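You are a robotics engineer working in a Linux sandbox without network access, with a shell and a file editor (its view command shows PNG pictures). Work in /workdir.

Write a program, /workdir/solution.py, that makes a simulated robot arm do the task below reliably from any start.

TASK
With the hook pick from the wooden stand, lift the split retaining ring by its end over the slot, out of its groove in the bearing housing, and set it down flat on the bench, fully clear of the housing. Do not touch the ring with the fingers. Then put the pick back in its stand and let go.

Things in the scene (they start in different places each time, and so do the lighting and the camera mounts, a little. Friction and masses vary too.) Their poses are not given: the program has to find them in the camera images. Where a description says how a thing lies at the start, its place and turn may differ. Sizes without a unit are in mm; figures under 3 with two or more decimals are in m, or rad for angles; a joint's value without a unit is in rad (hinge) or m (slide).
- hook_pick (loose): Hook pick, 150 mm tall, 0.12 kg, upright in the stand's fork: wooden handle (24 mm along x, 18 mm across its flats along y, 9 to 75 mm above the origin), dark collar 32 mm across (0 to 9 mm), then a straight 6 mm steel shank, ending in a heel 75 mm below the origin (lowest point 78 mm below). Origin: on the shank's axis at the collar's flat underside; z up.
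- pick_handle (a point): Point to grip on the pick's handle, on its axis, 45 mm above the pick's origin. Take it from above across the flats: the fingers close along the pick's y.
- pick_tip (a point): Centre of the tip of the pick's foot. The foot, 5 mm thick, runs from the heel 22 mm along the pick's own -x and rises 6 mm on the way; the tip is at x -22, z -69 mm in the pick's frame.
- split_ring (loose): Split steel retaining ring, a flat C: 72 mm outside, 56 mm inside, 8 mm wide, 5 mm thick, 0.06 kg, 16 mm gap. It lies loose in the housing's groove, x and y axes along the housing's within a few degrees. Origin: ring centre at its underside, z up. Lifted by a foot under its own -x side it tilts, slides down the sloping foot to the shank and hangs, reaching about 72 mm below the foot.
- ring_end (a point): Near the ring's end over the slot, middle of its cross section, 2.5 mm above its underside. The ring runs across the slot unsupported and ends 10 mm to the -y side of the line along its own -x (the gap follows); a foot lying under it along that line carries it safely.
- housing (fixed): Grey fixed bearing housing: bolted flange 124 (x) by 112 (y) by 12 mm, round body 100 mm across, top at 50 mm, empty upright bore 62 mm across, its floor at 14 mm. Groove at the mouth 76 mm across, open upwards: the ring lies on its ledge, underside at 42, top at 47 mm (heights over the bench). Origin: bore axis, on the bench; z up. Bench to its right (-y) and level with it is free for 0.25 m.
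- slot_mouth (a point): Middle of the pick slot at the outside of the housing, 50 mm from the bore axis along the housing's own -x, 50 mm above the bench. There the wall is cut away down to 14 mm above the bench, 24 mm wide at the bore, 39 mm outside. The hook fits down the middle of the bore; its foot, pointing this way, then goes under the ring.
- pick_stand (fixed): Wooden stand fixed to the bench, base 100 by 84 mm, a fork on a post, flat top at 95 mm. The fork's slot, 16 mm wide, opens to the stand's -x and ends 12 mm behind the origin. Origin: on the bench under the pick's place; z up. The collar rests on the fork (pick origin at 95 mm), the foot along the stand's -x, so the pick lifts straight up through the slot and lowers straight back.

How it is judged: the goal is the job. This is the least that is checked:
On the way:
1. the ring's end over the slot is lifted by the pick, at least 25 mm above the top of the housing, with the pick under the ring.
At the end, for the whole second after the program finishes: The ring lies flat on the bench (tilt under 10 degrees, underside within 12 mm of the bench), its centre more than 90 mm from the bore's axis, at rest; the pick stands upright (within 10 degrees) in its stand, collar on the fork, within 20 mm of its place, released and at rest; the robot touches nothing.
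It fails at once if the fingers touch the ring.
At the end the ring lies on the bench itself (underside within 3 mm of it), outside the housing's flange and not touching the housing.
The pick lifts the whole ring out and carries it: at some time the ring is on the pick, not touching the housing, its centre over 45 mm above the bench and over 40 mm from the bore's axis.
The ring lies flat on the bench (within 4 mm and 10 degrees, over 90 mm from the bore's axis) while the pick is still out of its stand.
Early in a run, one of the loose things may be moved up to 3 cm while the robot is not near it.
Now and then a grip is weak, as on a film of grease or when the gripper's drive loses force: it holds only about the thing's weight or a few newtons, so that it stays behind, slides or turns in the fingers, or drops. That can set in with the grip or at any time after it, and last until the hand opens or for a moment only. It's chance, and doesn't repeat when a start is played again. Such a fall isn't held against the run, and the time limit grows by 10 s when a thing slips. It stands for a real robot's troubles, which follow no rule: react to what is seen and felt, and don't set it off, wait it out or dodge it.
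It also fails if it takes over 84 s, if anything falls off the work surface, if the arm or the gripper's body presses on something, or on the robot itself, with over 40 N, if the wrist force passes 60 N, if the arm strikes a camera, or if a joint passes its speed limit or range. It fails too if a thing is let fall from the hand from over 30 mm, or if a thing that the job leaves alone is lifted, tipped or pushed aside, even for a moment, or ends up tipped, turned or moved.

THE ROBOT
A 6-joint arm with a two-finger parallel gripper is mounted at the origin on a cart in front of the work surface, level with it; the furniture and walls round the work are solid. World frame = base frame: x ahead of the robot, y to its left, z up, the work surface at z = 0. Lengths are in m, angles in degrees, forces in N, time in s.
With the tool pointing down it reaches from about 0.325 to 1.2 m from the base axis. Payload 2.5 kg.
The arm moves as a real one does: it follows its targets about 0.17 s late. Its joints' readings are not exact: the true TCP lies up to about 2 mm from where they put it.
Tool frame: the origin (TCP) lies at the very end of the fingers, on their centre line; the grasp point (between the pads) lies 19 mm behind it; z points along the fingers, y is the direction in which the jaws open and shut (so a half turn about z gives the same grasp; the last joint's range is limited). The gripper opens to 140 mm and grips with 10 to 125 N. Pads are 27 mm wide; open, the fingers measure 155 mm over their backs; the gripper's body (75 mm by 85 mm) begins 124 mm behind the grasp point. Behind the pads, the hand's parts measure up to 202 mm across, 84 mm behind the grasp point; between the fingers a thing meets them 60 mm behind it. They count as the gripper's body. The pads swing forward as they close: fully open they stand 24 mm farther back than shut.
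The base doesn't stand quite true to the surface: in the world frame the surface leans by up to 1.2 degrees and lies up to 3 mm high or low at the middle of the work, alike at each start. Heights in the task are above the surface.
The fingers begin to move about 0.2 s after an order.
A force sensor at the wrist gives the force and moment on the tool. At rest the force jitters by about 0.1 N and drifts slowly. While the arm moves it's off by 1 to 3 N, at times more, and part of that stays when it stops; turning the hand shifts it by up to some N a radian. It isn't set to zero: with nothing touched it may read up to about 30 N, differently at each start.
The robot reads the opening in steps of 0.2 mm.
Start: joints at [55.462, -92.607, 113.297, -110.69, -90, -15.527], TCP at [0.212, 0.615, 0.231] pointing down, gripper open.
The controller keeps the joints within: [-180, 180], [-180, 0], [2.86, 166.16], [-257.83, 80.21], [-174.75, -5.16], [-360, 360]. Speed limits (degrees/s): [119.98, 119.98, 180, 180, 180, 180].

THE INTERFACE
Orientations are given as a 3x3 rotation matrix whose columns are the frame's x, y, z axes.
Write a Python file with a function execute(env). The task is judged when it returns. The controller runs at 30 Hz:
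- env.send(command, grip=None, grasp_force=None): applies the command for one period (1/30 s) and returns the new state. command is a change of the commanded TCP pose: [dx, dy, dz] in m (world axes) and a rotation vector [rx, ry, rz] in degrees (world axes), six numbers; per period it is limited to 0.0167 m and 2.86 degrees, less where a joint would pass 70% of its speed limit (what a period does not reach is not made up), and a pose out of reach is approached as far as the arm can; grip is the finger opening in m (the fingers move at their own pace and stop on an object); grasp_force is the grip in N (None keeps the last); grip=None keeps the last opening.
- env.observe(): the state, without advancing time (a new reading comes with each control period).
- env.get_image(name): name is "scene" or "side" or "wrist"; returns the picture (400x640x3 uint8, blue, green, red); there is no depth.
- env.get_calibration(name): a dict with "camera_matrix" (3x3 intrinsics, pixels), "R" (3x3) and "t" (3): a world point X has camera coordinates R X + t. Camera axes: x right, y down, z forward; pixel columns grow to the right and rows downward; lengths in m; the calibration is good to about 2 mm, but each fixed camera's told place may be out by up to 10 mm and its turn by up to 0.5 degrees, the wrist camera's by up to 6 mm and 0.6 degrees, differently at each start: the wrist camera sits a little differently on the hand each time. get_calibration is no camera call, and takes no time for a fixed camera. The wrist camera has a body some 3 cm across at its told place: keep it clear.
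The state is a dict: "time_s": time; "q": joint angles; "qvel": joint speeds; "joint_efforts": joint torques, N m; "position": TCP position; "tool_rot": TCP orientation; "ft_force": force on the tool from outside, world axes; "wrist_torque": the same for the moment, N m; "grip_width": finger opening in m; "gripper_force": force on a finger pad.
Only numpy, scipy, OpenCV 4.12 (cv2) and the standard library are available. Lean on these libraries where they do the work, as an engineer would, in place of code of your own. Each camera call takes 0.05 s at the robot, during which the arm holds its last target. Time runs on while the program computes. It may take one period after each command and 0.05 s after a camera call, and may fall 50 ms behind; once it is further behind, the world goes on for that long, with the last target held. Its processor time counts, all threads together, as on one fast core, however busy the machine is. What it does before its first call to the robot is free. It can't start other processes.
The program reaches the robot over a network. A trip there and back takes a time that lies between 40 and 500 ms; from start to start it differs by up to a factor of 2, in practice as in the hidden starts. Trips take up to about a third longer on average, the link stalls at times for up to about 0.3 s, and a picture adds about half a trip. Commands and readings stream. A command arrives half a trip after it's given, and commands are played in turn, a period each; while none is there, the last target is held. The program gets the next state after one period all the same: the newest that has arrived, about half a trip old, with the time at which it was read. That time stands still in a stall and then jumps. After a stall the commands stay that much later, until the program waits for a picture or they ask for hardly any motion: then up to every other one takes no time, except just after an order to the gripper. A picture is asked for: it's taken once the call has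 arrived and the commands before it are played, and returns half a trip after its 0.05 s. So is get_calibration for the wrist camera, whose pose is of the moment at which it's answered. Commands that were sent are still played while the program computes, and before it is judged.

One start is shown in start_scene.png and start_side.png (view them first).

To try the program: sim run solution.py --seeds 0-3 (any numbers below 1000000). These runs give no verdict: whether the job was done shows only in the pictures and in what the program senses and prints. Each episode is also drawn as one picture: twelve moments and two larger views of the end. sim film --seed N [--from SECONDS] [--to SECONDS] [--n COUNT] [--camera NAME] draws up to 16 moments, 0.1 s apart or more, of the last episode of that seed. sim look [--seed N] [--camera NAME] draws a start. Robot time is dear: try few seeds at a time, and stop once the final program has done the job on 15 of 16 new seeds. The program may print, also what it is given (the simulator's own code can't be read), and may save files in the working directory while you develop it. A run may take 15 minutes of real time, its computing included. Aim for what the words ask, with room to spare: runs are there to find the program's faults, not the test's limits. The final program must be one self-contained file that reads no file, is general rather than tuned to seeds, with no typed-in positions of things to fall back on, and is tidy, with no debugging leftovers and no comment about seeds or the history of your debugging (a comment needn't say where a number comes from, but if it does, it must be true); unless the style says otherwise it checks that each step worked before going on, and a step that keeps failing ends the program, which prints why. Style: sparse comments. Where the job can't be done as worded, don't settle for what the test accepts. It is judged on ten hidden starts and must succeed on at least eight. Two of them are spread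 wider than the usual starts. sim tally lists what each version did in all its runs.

View /workdir/start_scene.png

View /workdir/start_side.png

```bash
cd /workdir; ls -la; sim --help; sim run --help; sim look --help; sim film --help; nproc; python3 -V
```

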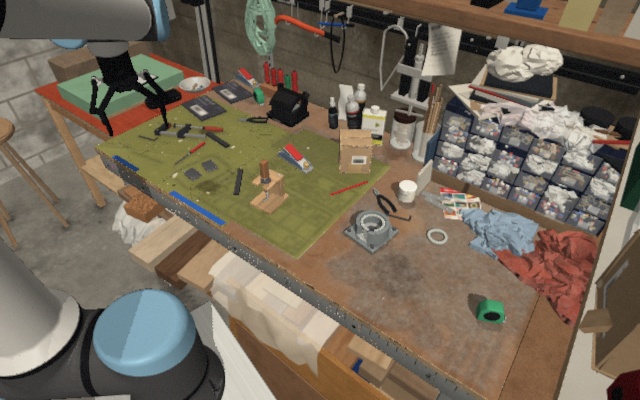

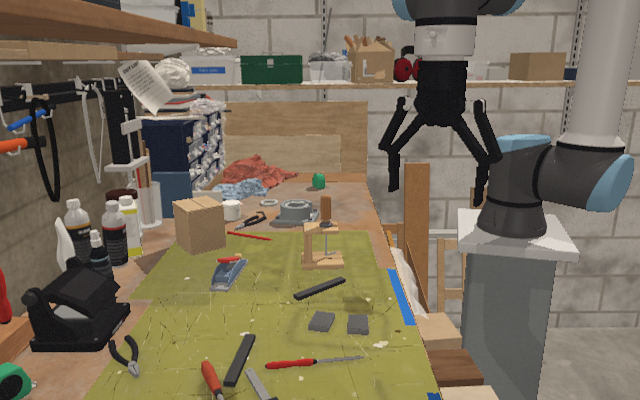

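```text
total 832
drwxr-xr-x  3 agent agent   4096 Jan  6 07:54 .
drwxr-xr-x 23 root  root    4096 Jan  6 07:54 ..
drwxr-xr-x  2 agent agent   4096 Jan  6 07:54 pics
-rw-r--r--  1 agent agent 446131 Jan  1  1970 start_scene.png
-rw-r--r--  1 agent agent 389221 Jan  1  1970 start_side.png
usage: sim [-h] {run,look,film,tally} ...

positional arguments:
  {run,look,film,tally}

options:
  -h, --help            show this help message and exit
usage: sim run [-h] [--seeds SEEDS] [--film] program

positional arguments:
  program

options:
  -h, --help     show this help message and exit
  --seeds SEEDS
  --film
usage: sim look [-h] [--seed SEED] [--camera CAMERA]

options:
  -h, --help       show this help message and exit
  --seed SEED
  --camera CAMERA
usage: sim film [-h] [--seed SEED] [--from START] [--to STOP] [--n N]
                [--camera CAMERA]

options:
  -h, --help       show this help message and exit
  --seed SEED
  --from START
  --to STOP
  --n N
  --camera CAMERA
4
Python 3.13.15
```

```bash
cd /workdir; for s in 1 2 3 4 5 6; do sim look --seed $s --camera scene; done; sim look --seed 1 --camera wrist; sim look --seed 1; ls pics; python3 -c "import cv2,scipy,numpy;print(cv2.__version__,scipy.__version__,numpy.__version__)"; pip list 2>/dev/null
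```

```text
picture: /workdir/pics/look_1.png
picture: /workdir/pics/look_2.png
picture: /workdir/pics/look_3.png
picture: /workdir/pics/look_4.png
picture: /workdir/pics/look_5.png
picture: /workdir/pics/look_6.png
picture: /workdir/pics/look_7.png
picture: /workdir/pics/look_8.png
look_1.png
look_2.png
look_3.png
look_4.png
look_5.png
look_6.png
look_7.png
look_8.png
4.12.0 1.16.1 2.3.5
```

```bash
cd /workdir; python3 -c "
import cv2,numpy as np
I=[cv2.imread(f'pics/look_{i}.png') for i in range(1,9)]
print([i.shape for i in I])
cv2.imwrite('m.png',np.vstack([np.hstack(I[0:2]),np.hstack(I[2:4]),np.hstack(I[4:6])]))"
```

View /workdir/m.png

View /workdir/pics/look_7.png

```text
[(400, 640, 3), (400, 640, 3), (400, 640, 3), (400, 640, 3), (400, 640, 3), (400, 640, 3), (400, 640, 3), (400, 640, 3)]
```

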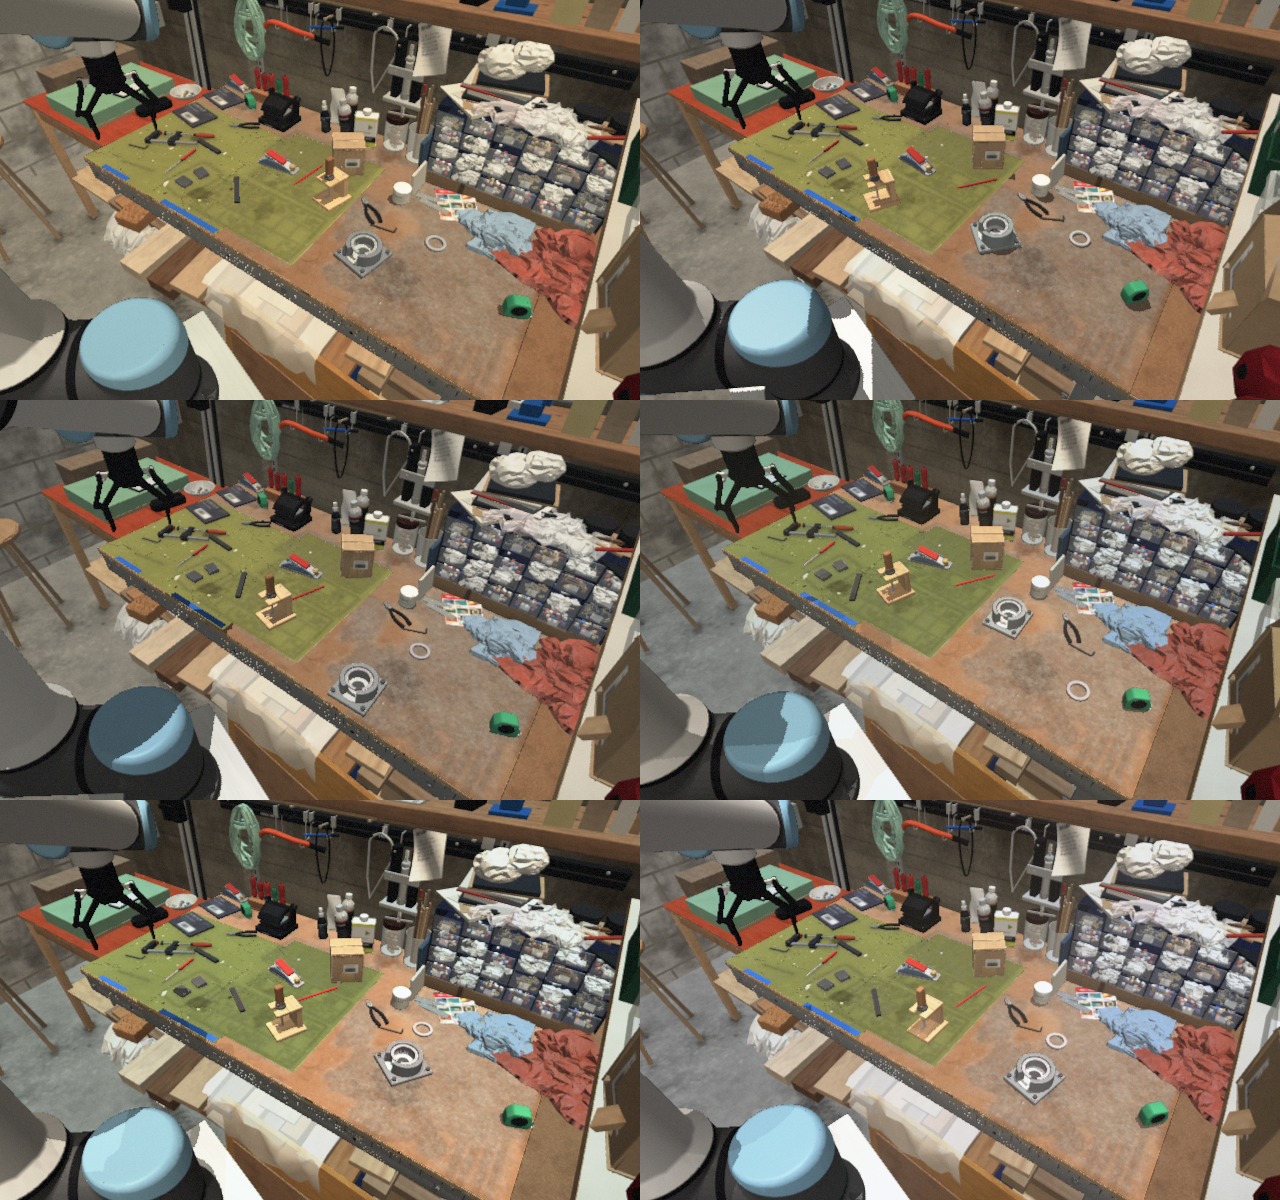

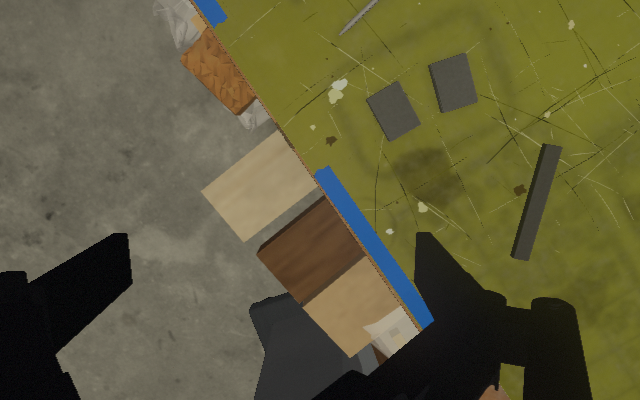

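```bash
cd /workdir; mkdir -p d; cat > p0.py <<'E'
import numpy as np, cv2, pickle, time
np.set_printoptions(precision=4,suppress=True)
def execute(env):
    s=env.observe(); print(s)
    for n in ['scene','side','wrist']:
        c=env.get_calibration(n); print(n,c, -np.array(c['R']).T@c['t'], env.observe()['time_s'])
    R=np.array(s['tool_rot']);p=np.array(s['position'])
    print(R.T@np.array(c['R']).T, R.T@(-np.array(c['R']).T@c['t']-p))
    for n in ['scene','side','wrist']:
        env.get_image(n); print(env.observe()['time_s'])
E
sim run p0.py --seeds 1
```

```text
seed 1: ran (1.77 s)
  peaks (forces smoothed over 0.04 s; joint_speed as a share of its limit): {'wrist_N': 0.04, 'joint_speed': 0.0}
  printed:
    {'time_s': 0.0, 'q': array([  55.4626,  -92.6065,  113.2969, -110.6907,  -89.9999,  -15.5264]), 'qvel': array([-0.0056,  0.032 , -0.0853,  0.0129,  0.1592,  0.0509]), 'joint_efforts': array([  0.6131, -39.8422, -44.7523,  -4.2871,   0.0514,   0.0196]), 'position': array([0.2117, 0.6146, 0.2312]), 'tool_rot': array([[ 0.3257,  0.9455,  0.    ],
           [ 0.9455, -0.3257,  0.    ],
           [ 0.    , -0.    , -1.    ]]), 'ft_force': array([ 1.1514, -7.1628, -3.2721]), 'wrist_torque': array([-0.0731,  0.0313, -0.0827]), 'gripper_force': 0.0, 'grip_width': 0.13991900000000002}
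    scene {'camera_matrix': array([[392.3391,   0.    , 322.7687],
           [  0.    , 392.3391, 203.8288],
           [  0.    ,   0.    ,   1.    ]]), 'R': array([[ 0.7704, -0.6374,  0.0147],
           [-0.4201, -0.5248, -0.7403],
           [ 0.4796,  0.5642, -0.6721]]), 't': array([-0.3148,  0.4041,  0.804 ])} [ 0.0267 -0.4422  0.8442] 0.0
    side {'camera_matrix': array([[469.5973,   0.    , 321.6809],
           [  0.    , 469.5973, 200.9594],
           [  0.    ,   0.    ,   1.    ]]), 'R': array([[-0.969 , -0.2466, -0.0153],
           [-0.051 ,  0.2602, -0.9642],
           [ 0.2418, -0.9335, -0.2647]]), 't': array([0.5443, 0.0777, 1.3882])} [0.1958 1.4099 0.4508] 0.0
    wrist {'camera_matrix': array([[424.6939,   0.    , 321.3653],
           [  0.    , 424.6939, 199.4689],
           [  0.    ,   0.    ,   1.    ]]), 'R': array([[ 0.9454, -0.3259,  0.0012],
           [-0.319 , -0.9249,  0.207 ],
           [-0.0663, -0.1961, -0.9783]]), 't': array([-0.0216,  0.609 ,  0.5946])} [0.2542 0.6728 0.4557] 0.0333
    [[-0.0001 -0.9783 -0.207 ]
     [ 1.     -0.0004  0.0012]
     [-0.0012 -0.207   0.9783]] [ 0.0689  0.0212 -0.2245]
    0.1667
    0.3083
    0.4333
1 run
```

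```bash
cd /workdir; cat > t.py <<'E'
import numpy as np
K=np.array([[392.3391,0,322.7687],[0,392.3391,203.8288],[0,0,1]]);R=np.array([[ 0.7704, -0.6374,  0.0147],[-0.4201, -0.5248, -0.7403],[ 0.4796,  0.5642, -0.6721]]);t=np.array([-0.3148,0.4041,0.804])
C=-R.T@t
def bp(u,v,z=0):
    d=R.T@np.linalg.solve(K,[u,v,1]);return (C+d*(z-C[2])/d[2]).round(3)
for p in [(329,160,.17),(362,243,.05),(232,160,.17),(355,226,.05),(269,176,.17),(357,277,.05),(368,207,.05),(85,155,0),(283,265,0),(490,400,0),(350,170,0),(516,310,0),(420,180,0),(402,200,0)]: print(p,bp(*p))
E
python3 t.py; for s in 7 8 9 10 11 12 13 14 15 16 17 18; do sim look --seed $s --camera scene >/dev/null; done;python3 -c "
import cv2,numpy as np
I=[cv2.imread(f'pics/look_{i}.png')[110:340,180:520] for i in range(9,21)]
cv2.imwrite('m.png',np.vstack([np.hstack(I[k:k+4]) for k in (0,4,8)]))"
```

View /workdir/m.png

```text
(329, 160, 0.17) [0.643 0.259 0.17 ]
(362, 243, 0.05) [0.576 0.036 0.05 ]
(232, 160, 0.17) [0.423 0.434 0.17 ]
(355, 226, 0.05) [0.605 0.095 0.05 ]
(269, 176, 0.17) [0.465 0.305 0.17 ]
(357, 277, 0.05) [ 0.487 -0.039  0.05 ]
(368, 207, 0.05) [0.69  0.129 0.05 ]
(85, 155, 0) [0.12  1.014 0.   ]
(283, 265, 0) [0.386 0.143 0.   ]
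(490, 400, 0) [ 0.514 -0.418  0.   ]
(350, 170, 0) [ 0.818  0.344 -0.   ]
(516, 310, 0) [ 0.754 -0.337  0.   ]
(420, 180, 0) [0.969 0.151 0.   ]
(402, 200, 0) [0.842 0.12  0.   ]
```

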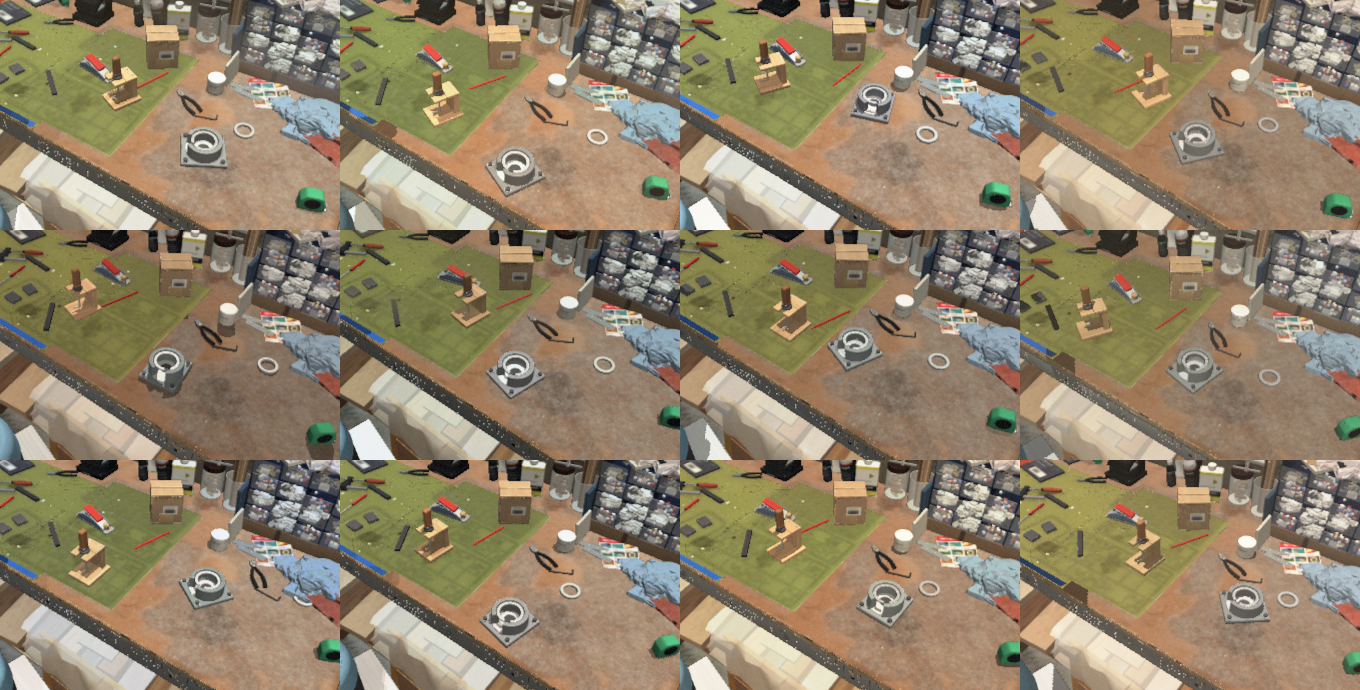

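```bash
cd /workdir; cat > p1.py <<'E'
import numpy as np, cv2, pickle, time
from scipy.spatial.transform import Rotation as Rot
def Rz(a): return Rot.from_euler('z',a,degrees=True).as_matrix()
def Ry(a): return Rot.from_euler('y',a,degrees=True).as_matrix()
DOWN=np.diag([1.,-1,-1])
def execute(env):
    s=env.observe(); st={'p':np.array(s['position']),'R':np.array(s['tool_rot'])}
    c=env.get_calibration('wrist'); Rc=st['R'].T@c['R'].T; pc=st['R'].T@(-c['R'].T@c['t']-st['p'])
    V=[];log=[]
    def move(p,R):
        dp=p-st['p']; dr=Rot.from_matrix(R@st['R'].T).as_rotvec(degrees=True)
        n=int(max(np.linalg.norm(dp)/.3,np.linalg.norm(dr)/70,.3)*1.5*30)
        u=np.linspace(0,1,n+1);u=np.diff(3*u*u-2*u**3)
        for k in u: log.append(env.send(np.r_[dp*k,dr*k]))
        st['p']=p;st['R']=R
        for k in range(18): log.append(env.send(np.zeros(6)))
    def shot(n='wrist'):
        im=env.get_image(n);c=env.get_calibration(n);s=env.observe()
        V.append(dict(n=n,im=im,c=c,s=s,p=st['p'],R=st['R']))
        print(n,round(s['time_s'],2),((s['position']-st['p'])*1000).round(2),s['q'].round(0),s['ft_force'].round(1))
    def look(t,az,el,d):
        R=Rz(az)@Ry(el)@DOWN
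        ray=R@Rc@np.array([0,-.12,1.]);ray/=np.linalg.norm(ray)
        move(np.array(t)-ray*d-R@pc,R);shot()
    shot('scene');shot('side')
    move(np.array([.5,.3,.4]),Rz(130)@DOWN);shot()
    move(np.array([.6,.15,.4]),Rz(180)@DOWN);shot()
    S=[.643,.259,.08];H=[.576,.036,.03]
    look(S,180,0,.38);look(S,180,-25,.38);look(S,90,0,.38);look(S,90,-30,.38);look(S,0,-20,.38)
    look(H,0,0,.32);look(H,90,0,.32);look(H,90,-25,.32);look(H,180,0,.32);look(H,180,-25,.32)
    pickle.dump((V,log),open('d/p1.pkl','wb'))
E
sim run p1.py --seeds 1; python3 -c "
import cv2,numpy as np,pickle
V,_=pickle.load(open('d/p1.pkl','rb'))
I=[v['im'] for v in V[2:]]
cv2.imwrite('m.png',np.vstack([np.hstack(I[k:k+3]) for k in (0,3,6,9)]))"
```

View /workdir/m.png

```text
seed 1: stopped at 7.64 s: the arm or the gripper's body pressed on something with over 40 N (arm wrist2 on shelf_lower_back_c0) (7.64 s)
  peaks (forces smoothed over 0.04 s; joint_speed as a share of its limit): {'wrist_N': 22.82, 'joint_speed': 0.5}
  printed:
    scene 0.17 [-0.01  0.02  0.02] [  55.  -93.  113. -111.  -90.  -16.] [ 1.1 -7.1 -3.3]
    side 0.31 [-0.03 -0.01  0.02] [  55.  -93.  113. -111.  -90.  -16.] [ 1.2 -7.1 -3.3]
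    wrist 3.4 [0.   0.02 0.03] [  14. -103.  105.  -92.  -90. -116.] [ 1.7 -5.7 -3.2]
    wrist 5.27 [ 0.03 -0.    0.02] [  -2.  -99.  102.  -93.  -90. -182.] [ 1.1 -4.7 -3.2]
    wrist 7.08 [-0.    0.   -0.01] [   5.  -86.  106. -110.  -90. -175.] [ 1.2 -4.8 -3.1]
seed 1 drawn, picture: /workdir/pics/film_2_1.png
1 run
Traceback (most recent call last):
  File "<string>", line 3, in <module>
    V,_=pickle.load(open('d/p1.pkl','rb'))
                    ~~~~^^^^^^^^^^^^^^^^^
FileNotFoundError: [Errno 2] No such file or directory: 'd/p1.pkl'
```

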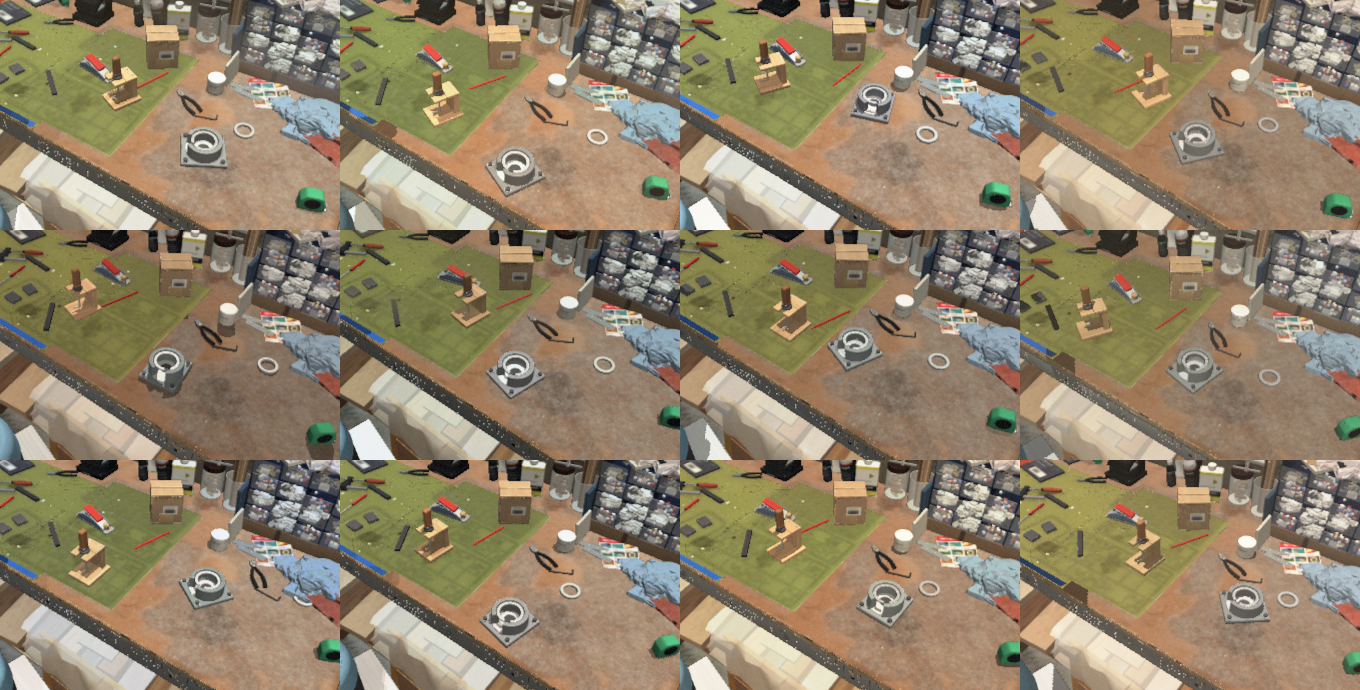

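View /workdir/pics/film_2_1.png

```bash
cd /workdir; sim film --seed 1 --from 6.5 --to 7.7 --n 4 --camera side; sim look --seed 1 --camera side
```

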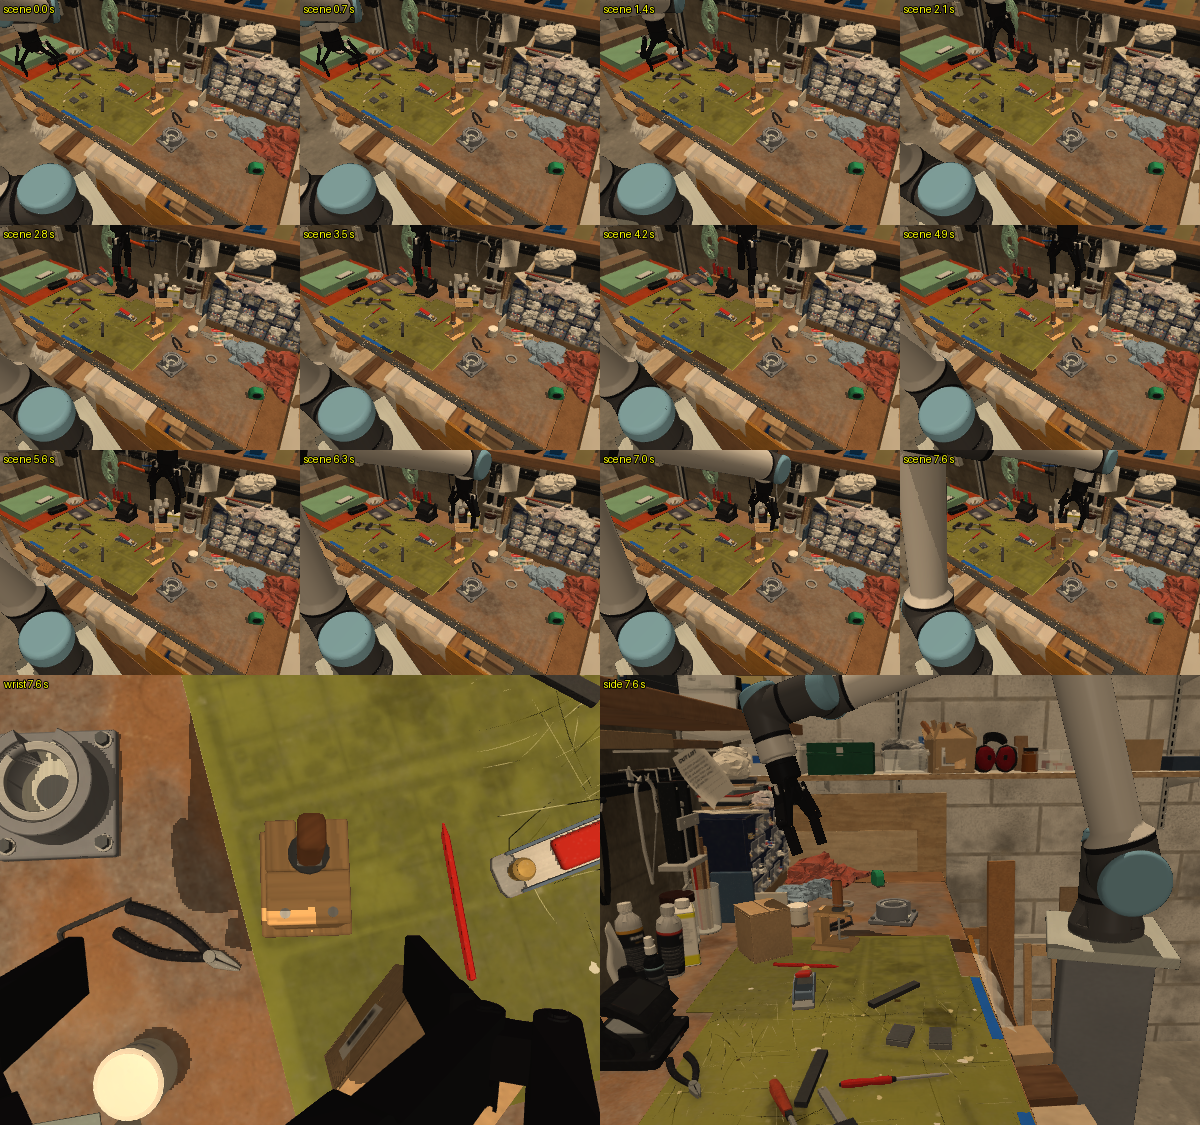

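```text
picture: /workdir/pics/part_0_1.png
picture: /workdir/pics/look_21.png
```

```bash
cd /workdir; python3 -c "
import cv2,numpy as np
a=cv2.imread('pics/look_1.png')[:120,320:];b=cv2.imread('pics/look_21.png')[:120,:320]
cv2.imwrite('m.png',cv2.resize(np.vstack([a,b]),None,fx=4,fy=4,interpolation=cv2.INTER_CUBIC))"
```

View /workdir/m.png

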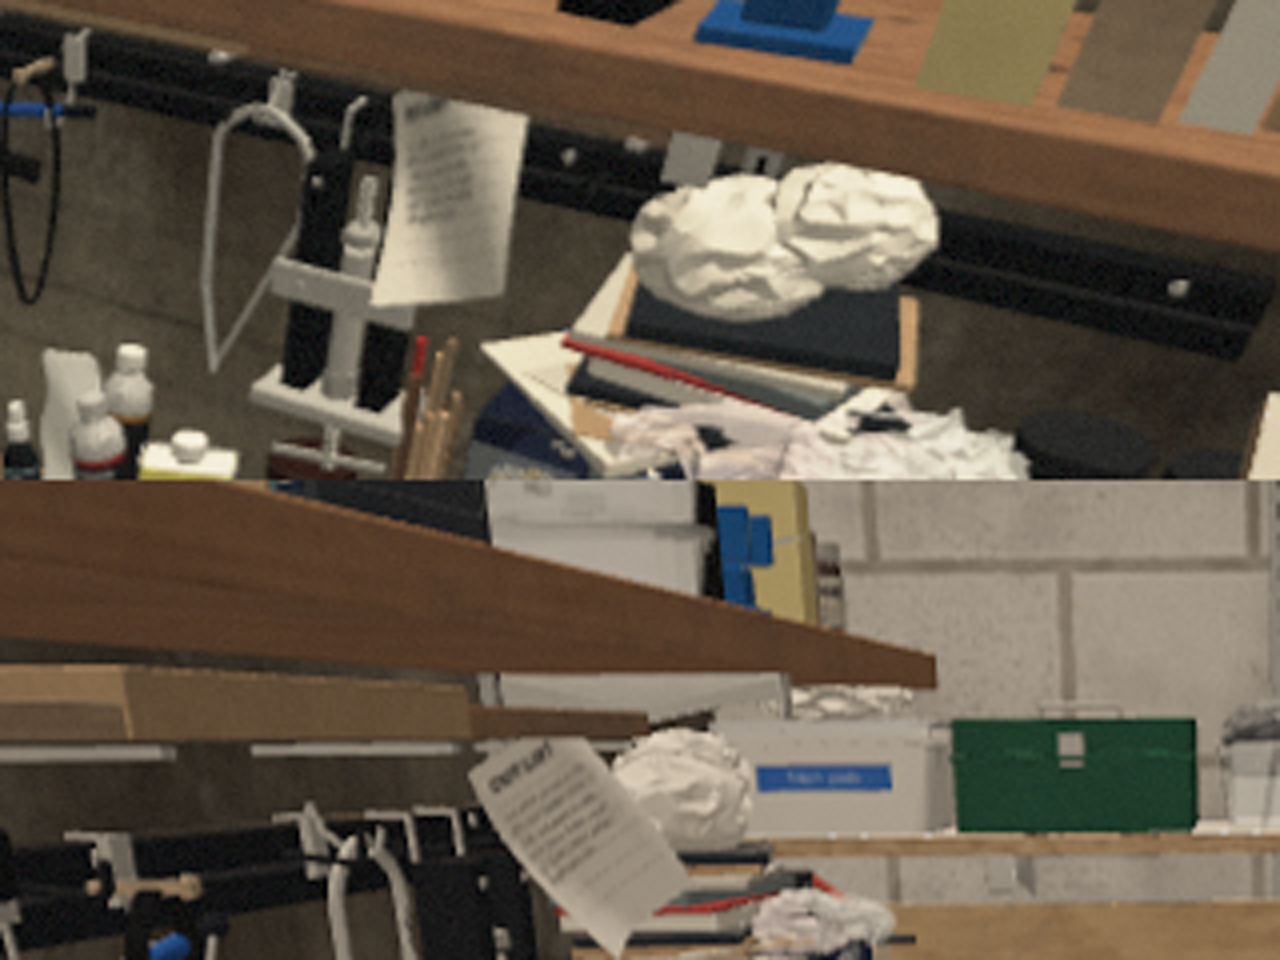

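```bash
cd /workdir; cat >> t.py <<'E'
K2=np.array([[469.5973,0,321.6809],[0,469.5973,200.9594],[0,0,1]]);R2=np.array([[-0.969 , -0.2466, -0.0153],[-0.051 ,  0.2602, -0.9642],[ 0.2418, -0.9335, -0.2647]]);t2=np.array([0.5443, 0.0777, 1.3882]);C2=-R2.T@t2
def pl(K,R,a,b): return np.cross(R.T@np.linalg.solve(K,[*a,1]),R.T@np.linalg.solve(K,[*b,1]))
n1=pl(K,R,(375,0),(640,43));n2=pl(K2,R2,(56,0),(234,44))
for y in (-.3,0,.2,.4,.6):
    print(np.linalg.solve([n1,n2,[0,1,0]],[n1@C,n2@C2,y]))
E
python3 t.py | tail -5
```

```text
[ 1.02587536 -0.3         0.5713063 ]
[0.93398895 0.         0.56353571]
[0.87273135 0.2        0.55835532]
[0.81147375 0.4        0.55317493]
[0.75021615 0.6        0.54799453]
```

```bash
cd /workdir; python3 - <<'E'
s=open('p1.py').read()
a=s.index("    look(S,180,0");b=s.index("    pickle.dump")
s=s[:a]+"""    look(S,180,0,.38);look(S,180,30,.36);look(S,120,35,.36);look(S,100,0,.38);look(S,240,35,.36)
    look(H,260,0,.32);look(H,180,0,.32);look(H,180,25,.32);look(H,100,25,.32);look(H,90,0,.32)
"""+s[b:]
open('p1.py','w').write(s)
E
sim run p1.py --seeds 1 && python3 -c "
import cv2,numpy as np,pickle
V,_=pickle.load(open('d/p1.pkl','rb'))
I=[v['im'] for v in V[2:]]
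cv2.imwrite('m.png',np.vstack([np.hstack(I[k:k+3]) for k in (0,3,6,9)]))"
```

View /workdir/m.png

```text
seed 1: ran (26.76 s)
  peaks (forces smoothed over 0.04 s; joint_speed as a share of its limit): {'wrist_N': 2.56, 'joint_speed': 0.52}
  printed:
    scene 0.17 [-0.01  0.02  0.02] [  55.  -93.  113. -111.  -90.  -16.] [ 1.1 -7.1 -3.3]
    side 0.31 [-0.03 -0.01  0.02] [  55.  -93.  113. -111.  -90.  -16.] [ 1.2 -7.1 -3.3]
    wrist 3.4 [0.   0.02 0.03] [  14. -103.  105.  -92.  -90. -116.] [ 1.7 -5.7 -3.2]
    wrist 5.27 [ 0.03 -0.    0.02] [  -2.  -99.  102.  -93.  -90. -182.] [ 1.1 -4.7 -3.2]
    wrist 7.08 [-0.    0.   -0.01] [   5.  -86.  106. -110.  -90. -175.] [ 1.2 -4.8 -3.1]
    wrist 8.53 [ 0.01 -0.01  0.01] [   8. -102.  135. -153.  -94. -173.] [ 0.5 -4.8 -3. ]
    wrist 10.59 [-0. -0.  0.] [  28.  -86.  116. -121. -125.  -92.] [ 1.4 -5.5 -3. ]
    wrist 12.24 [0.   0.01 0.02] [   4.  -91.  112. -110.  -90.  -96.] [ 1.6 -6.6 -3.2]
    wrist 16.07 [ 0.   -0.02  0.01] [ -16.  -99.  131. -131.  -56. -253.] [-0.7 -5.3 -3.1]
    wrist 17.71 [ 0.    0.02 -0.01] [ -10.  -92.  124. -123.  -90. -270.] [-0.6 -5.  -3.4]
    wrist 20.22 [-0.01  0.02  0.  ] [ -15.  -91.  124. -123.  -90. -195.] [ 1.  -4.8 -3.3]
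    wrist 21.55 [-0.02  0.01 -0.01] [ -22. -106.  145. -152.  -81. -201.] [ 0.7 -4.8 -3. ]
    wrist 24.07 [-0.01 -0.01 -0.02] [   1.  -94.  131. -131. -115. -100.] [ 1.7 -6.  -3. ]
    wrist 25.43 [-0.01 -0.02 -0.01] [ -19.  -97.  129. -122.  -90. -109.] [ 1.7 -6.7 -3.2]
seed 1 drawn, picture: /workdir/pics/film_3_1.png
1 run
```

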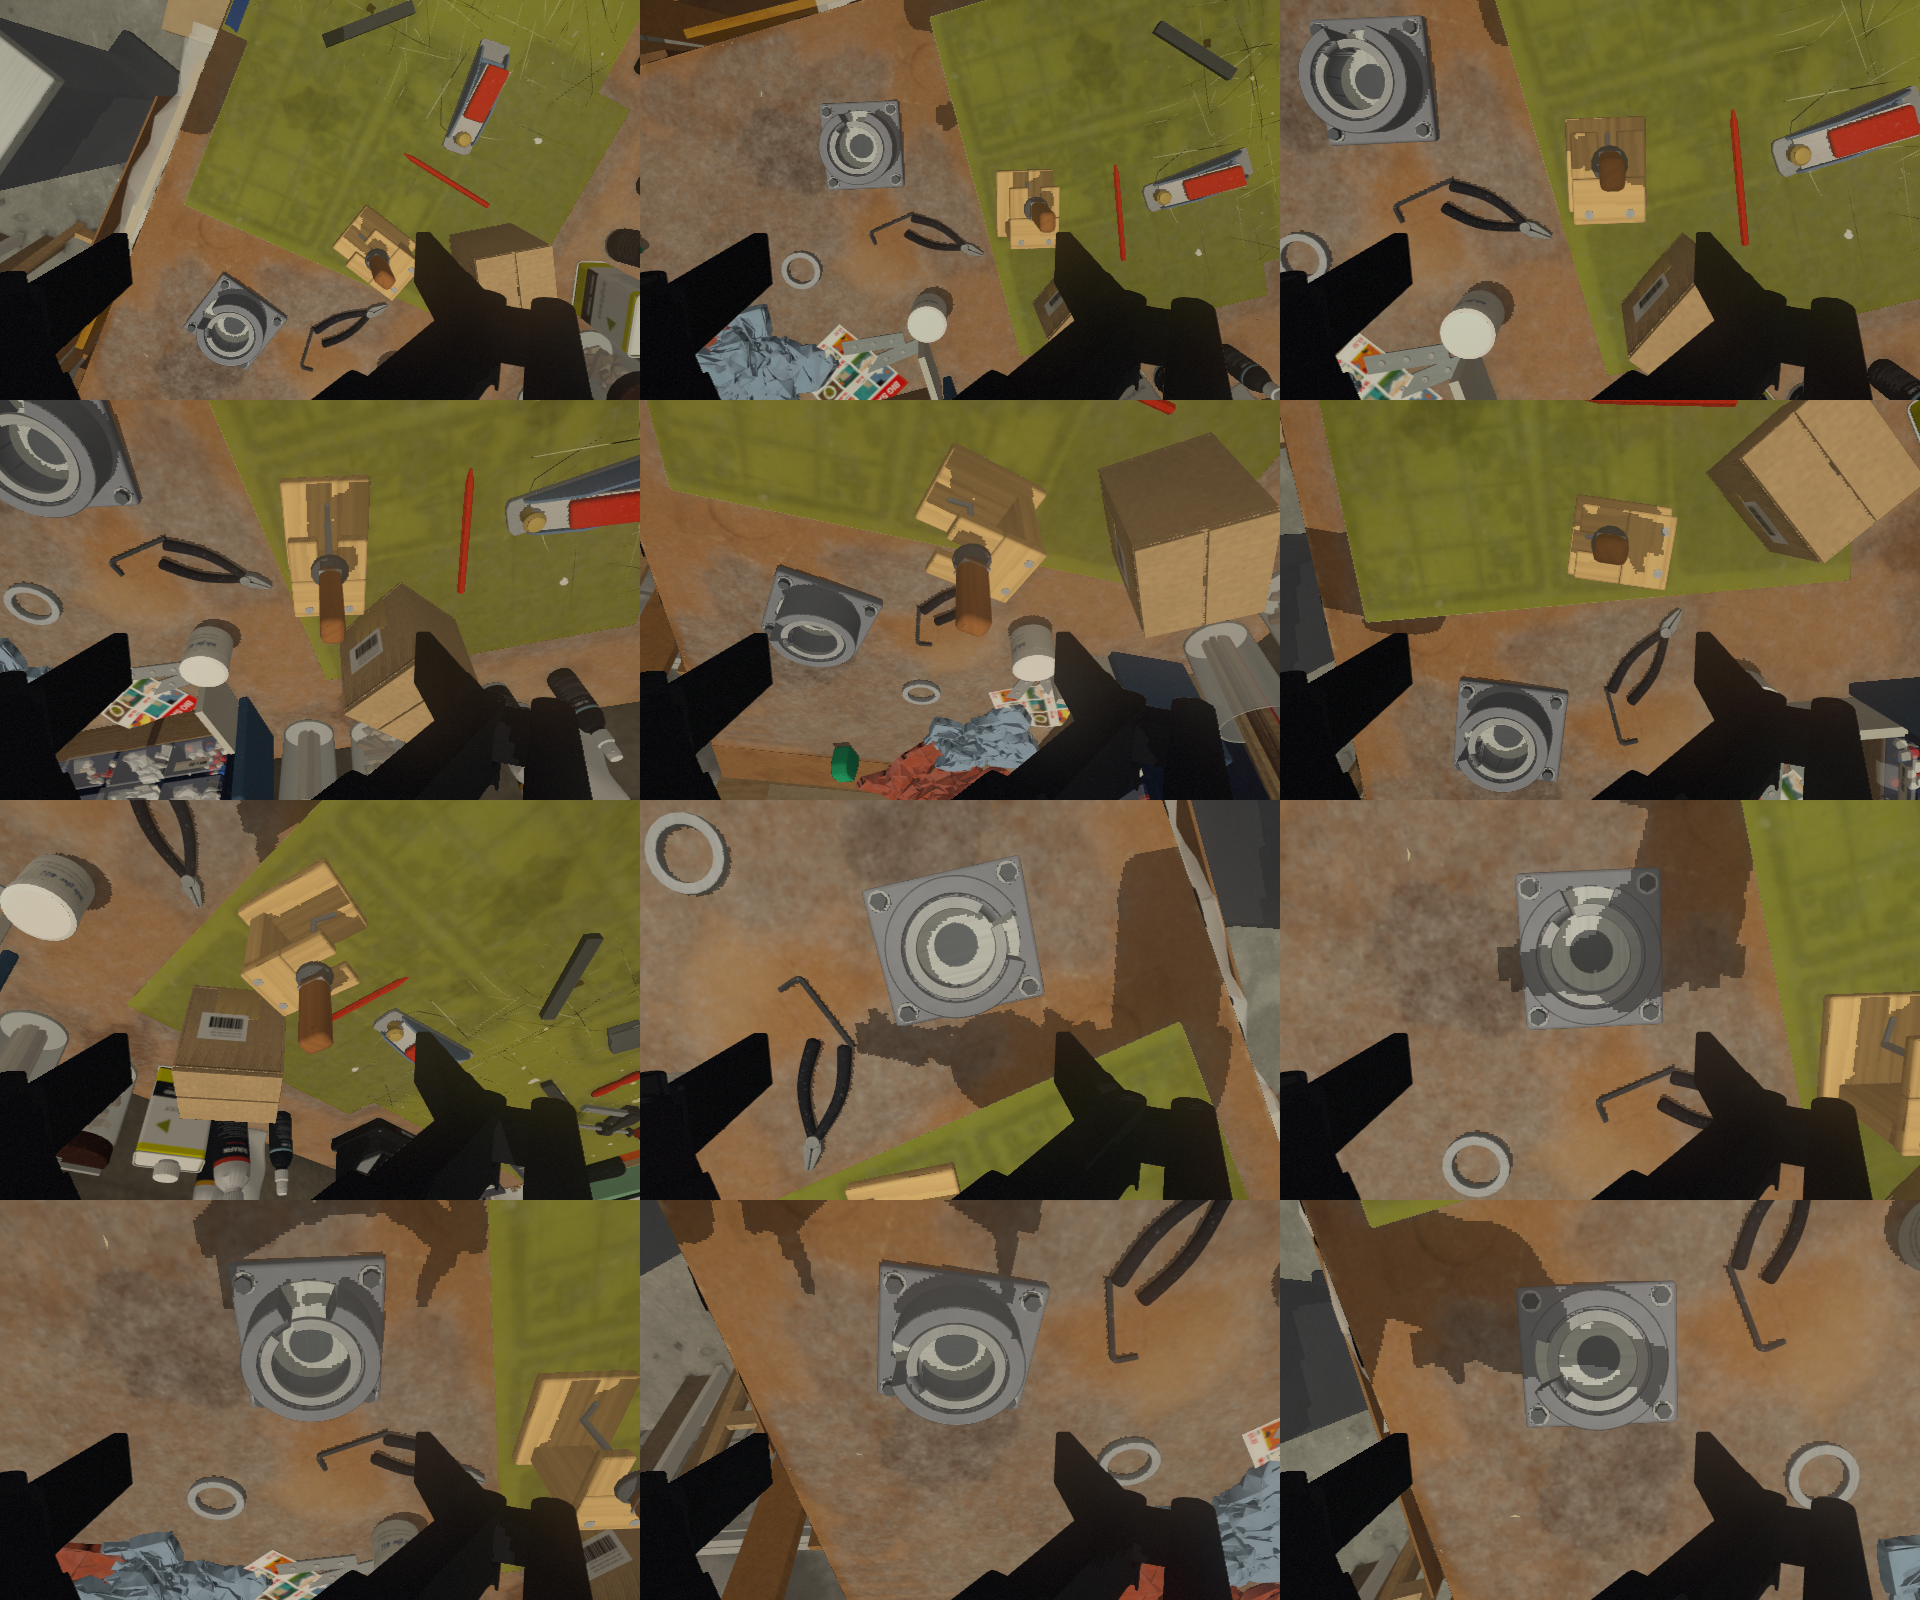

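```bash
cd /workdir; python3 -c "
import cv2,numpy as np,pickle
V,_=pickle.load(open('d/p1.pkl','rb'))
I=[cv2.resize(v['im'][40:260,210:430],None,fx=3,fy=3,interpolation=cv2.INTER_CUBIC) for v in V[2:]]
cv2.imwrite('m.png',np.vstack([np.hstack([I[k] for k in r]) for r in ((2,3,4),(5,6,7),(8,9,10))]))"
```

View /workdir/m.png

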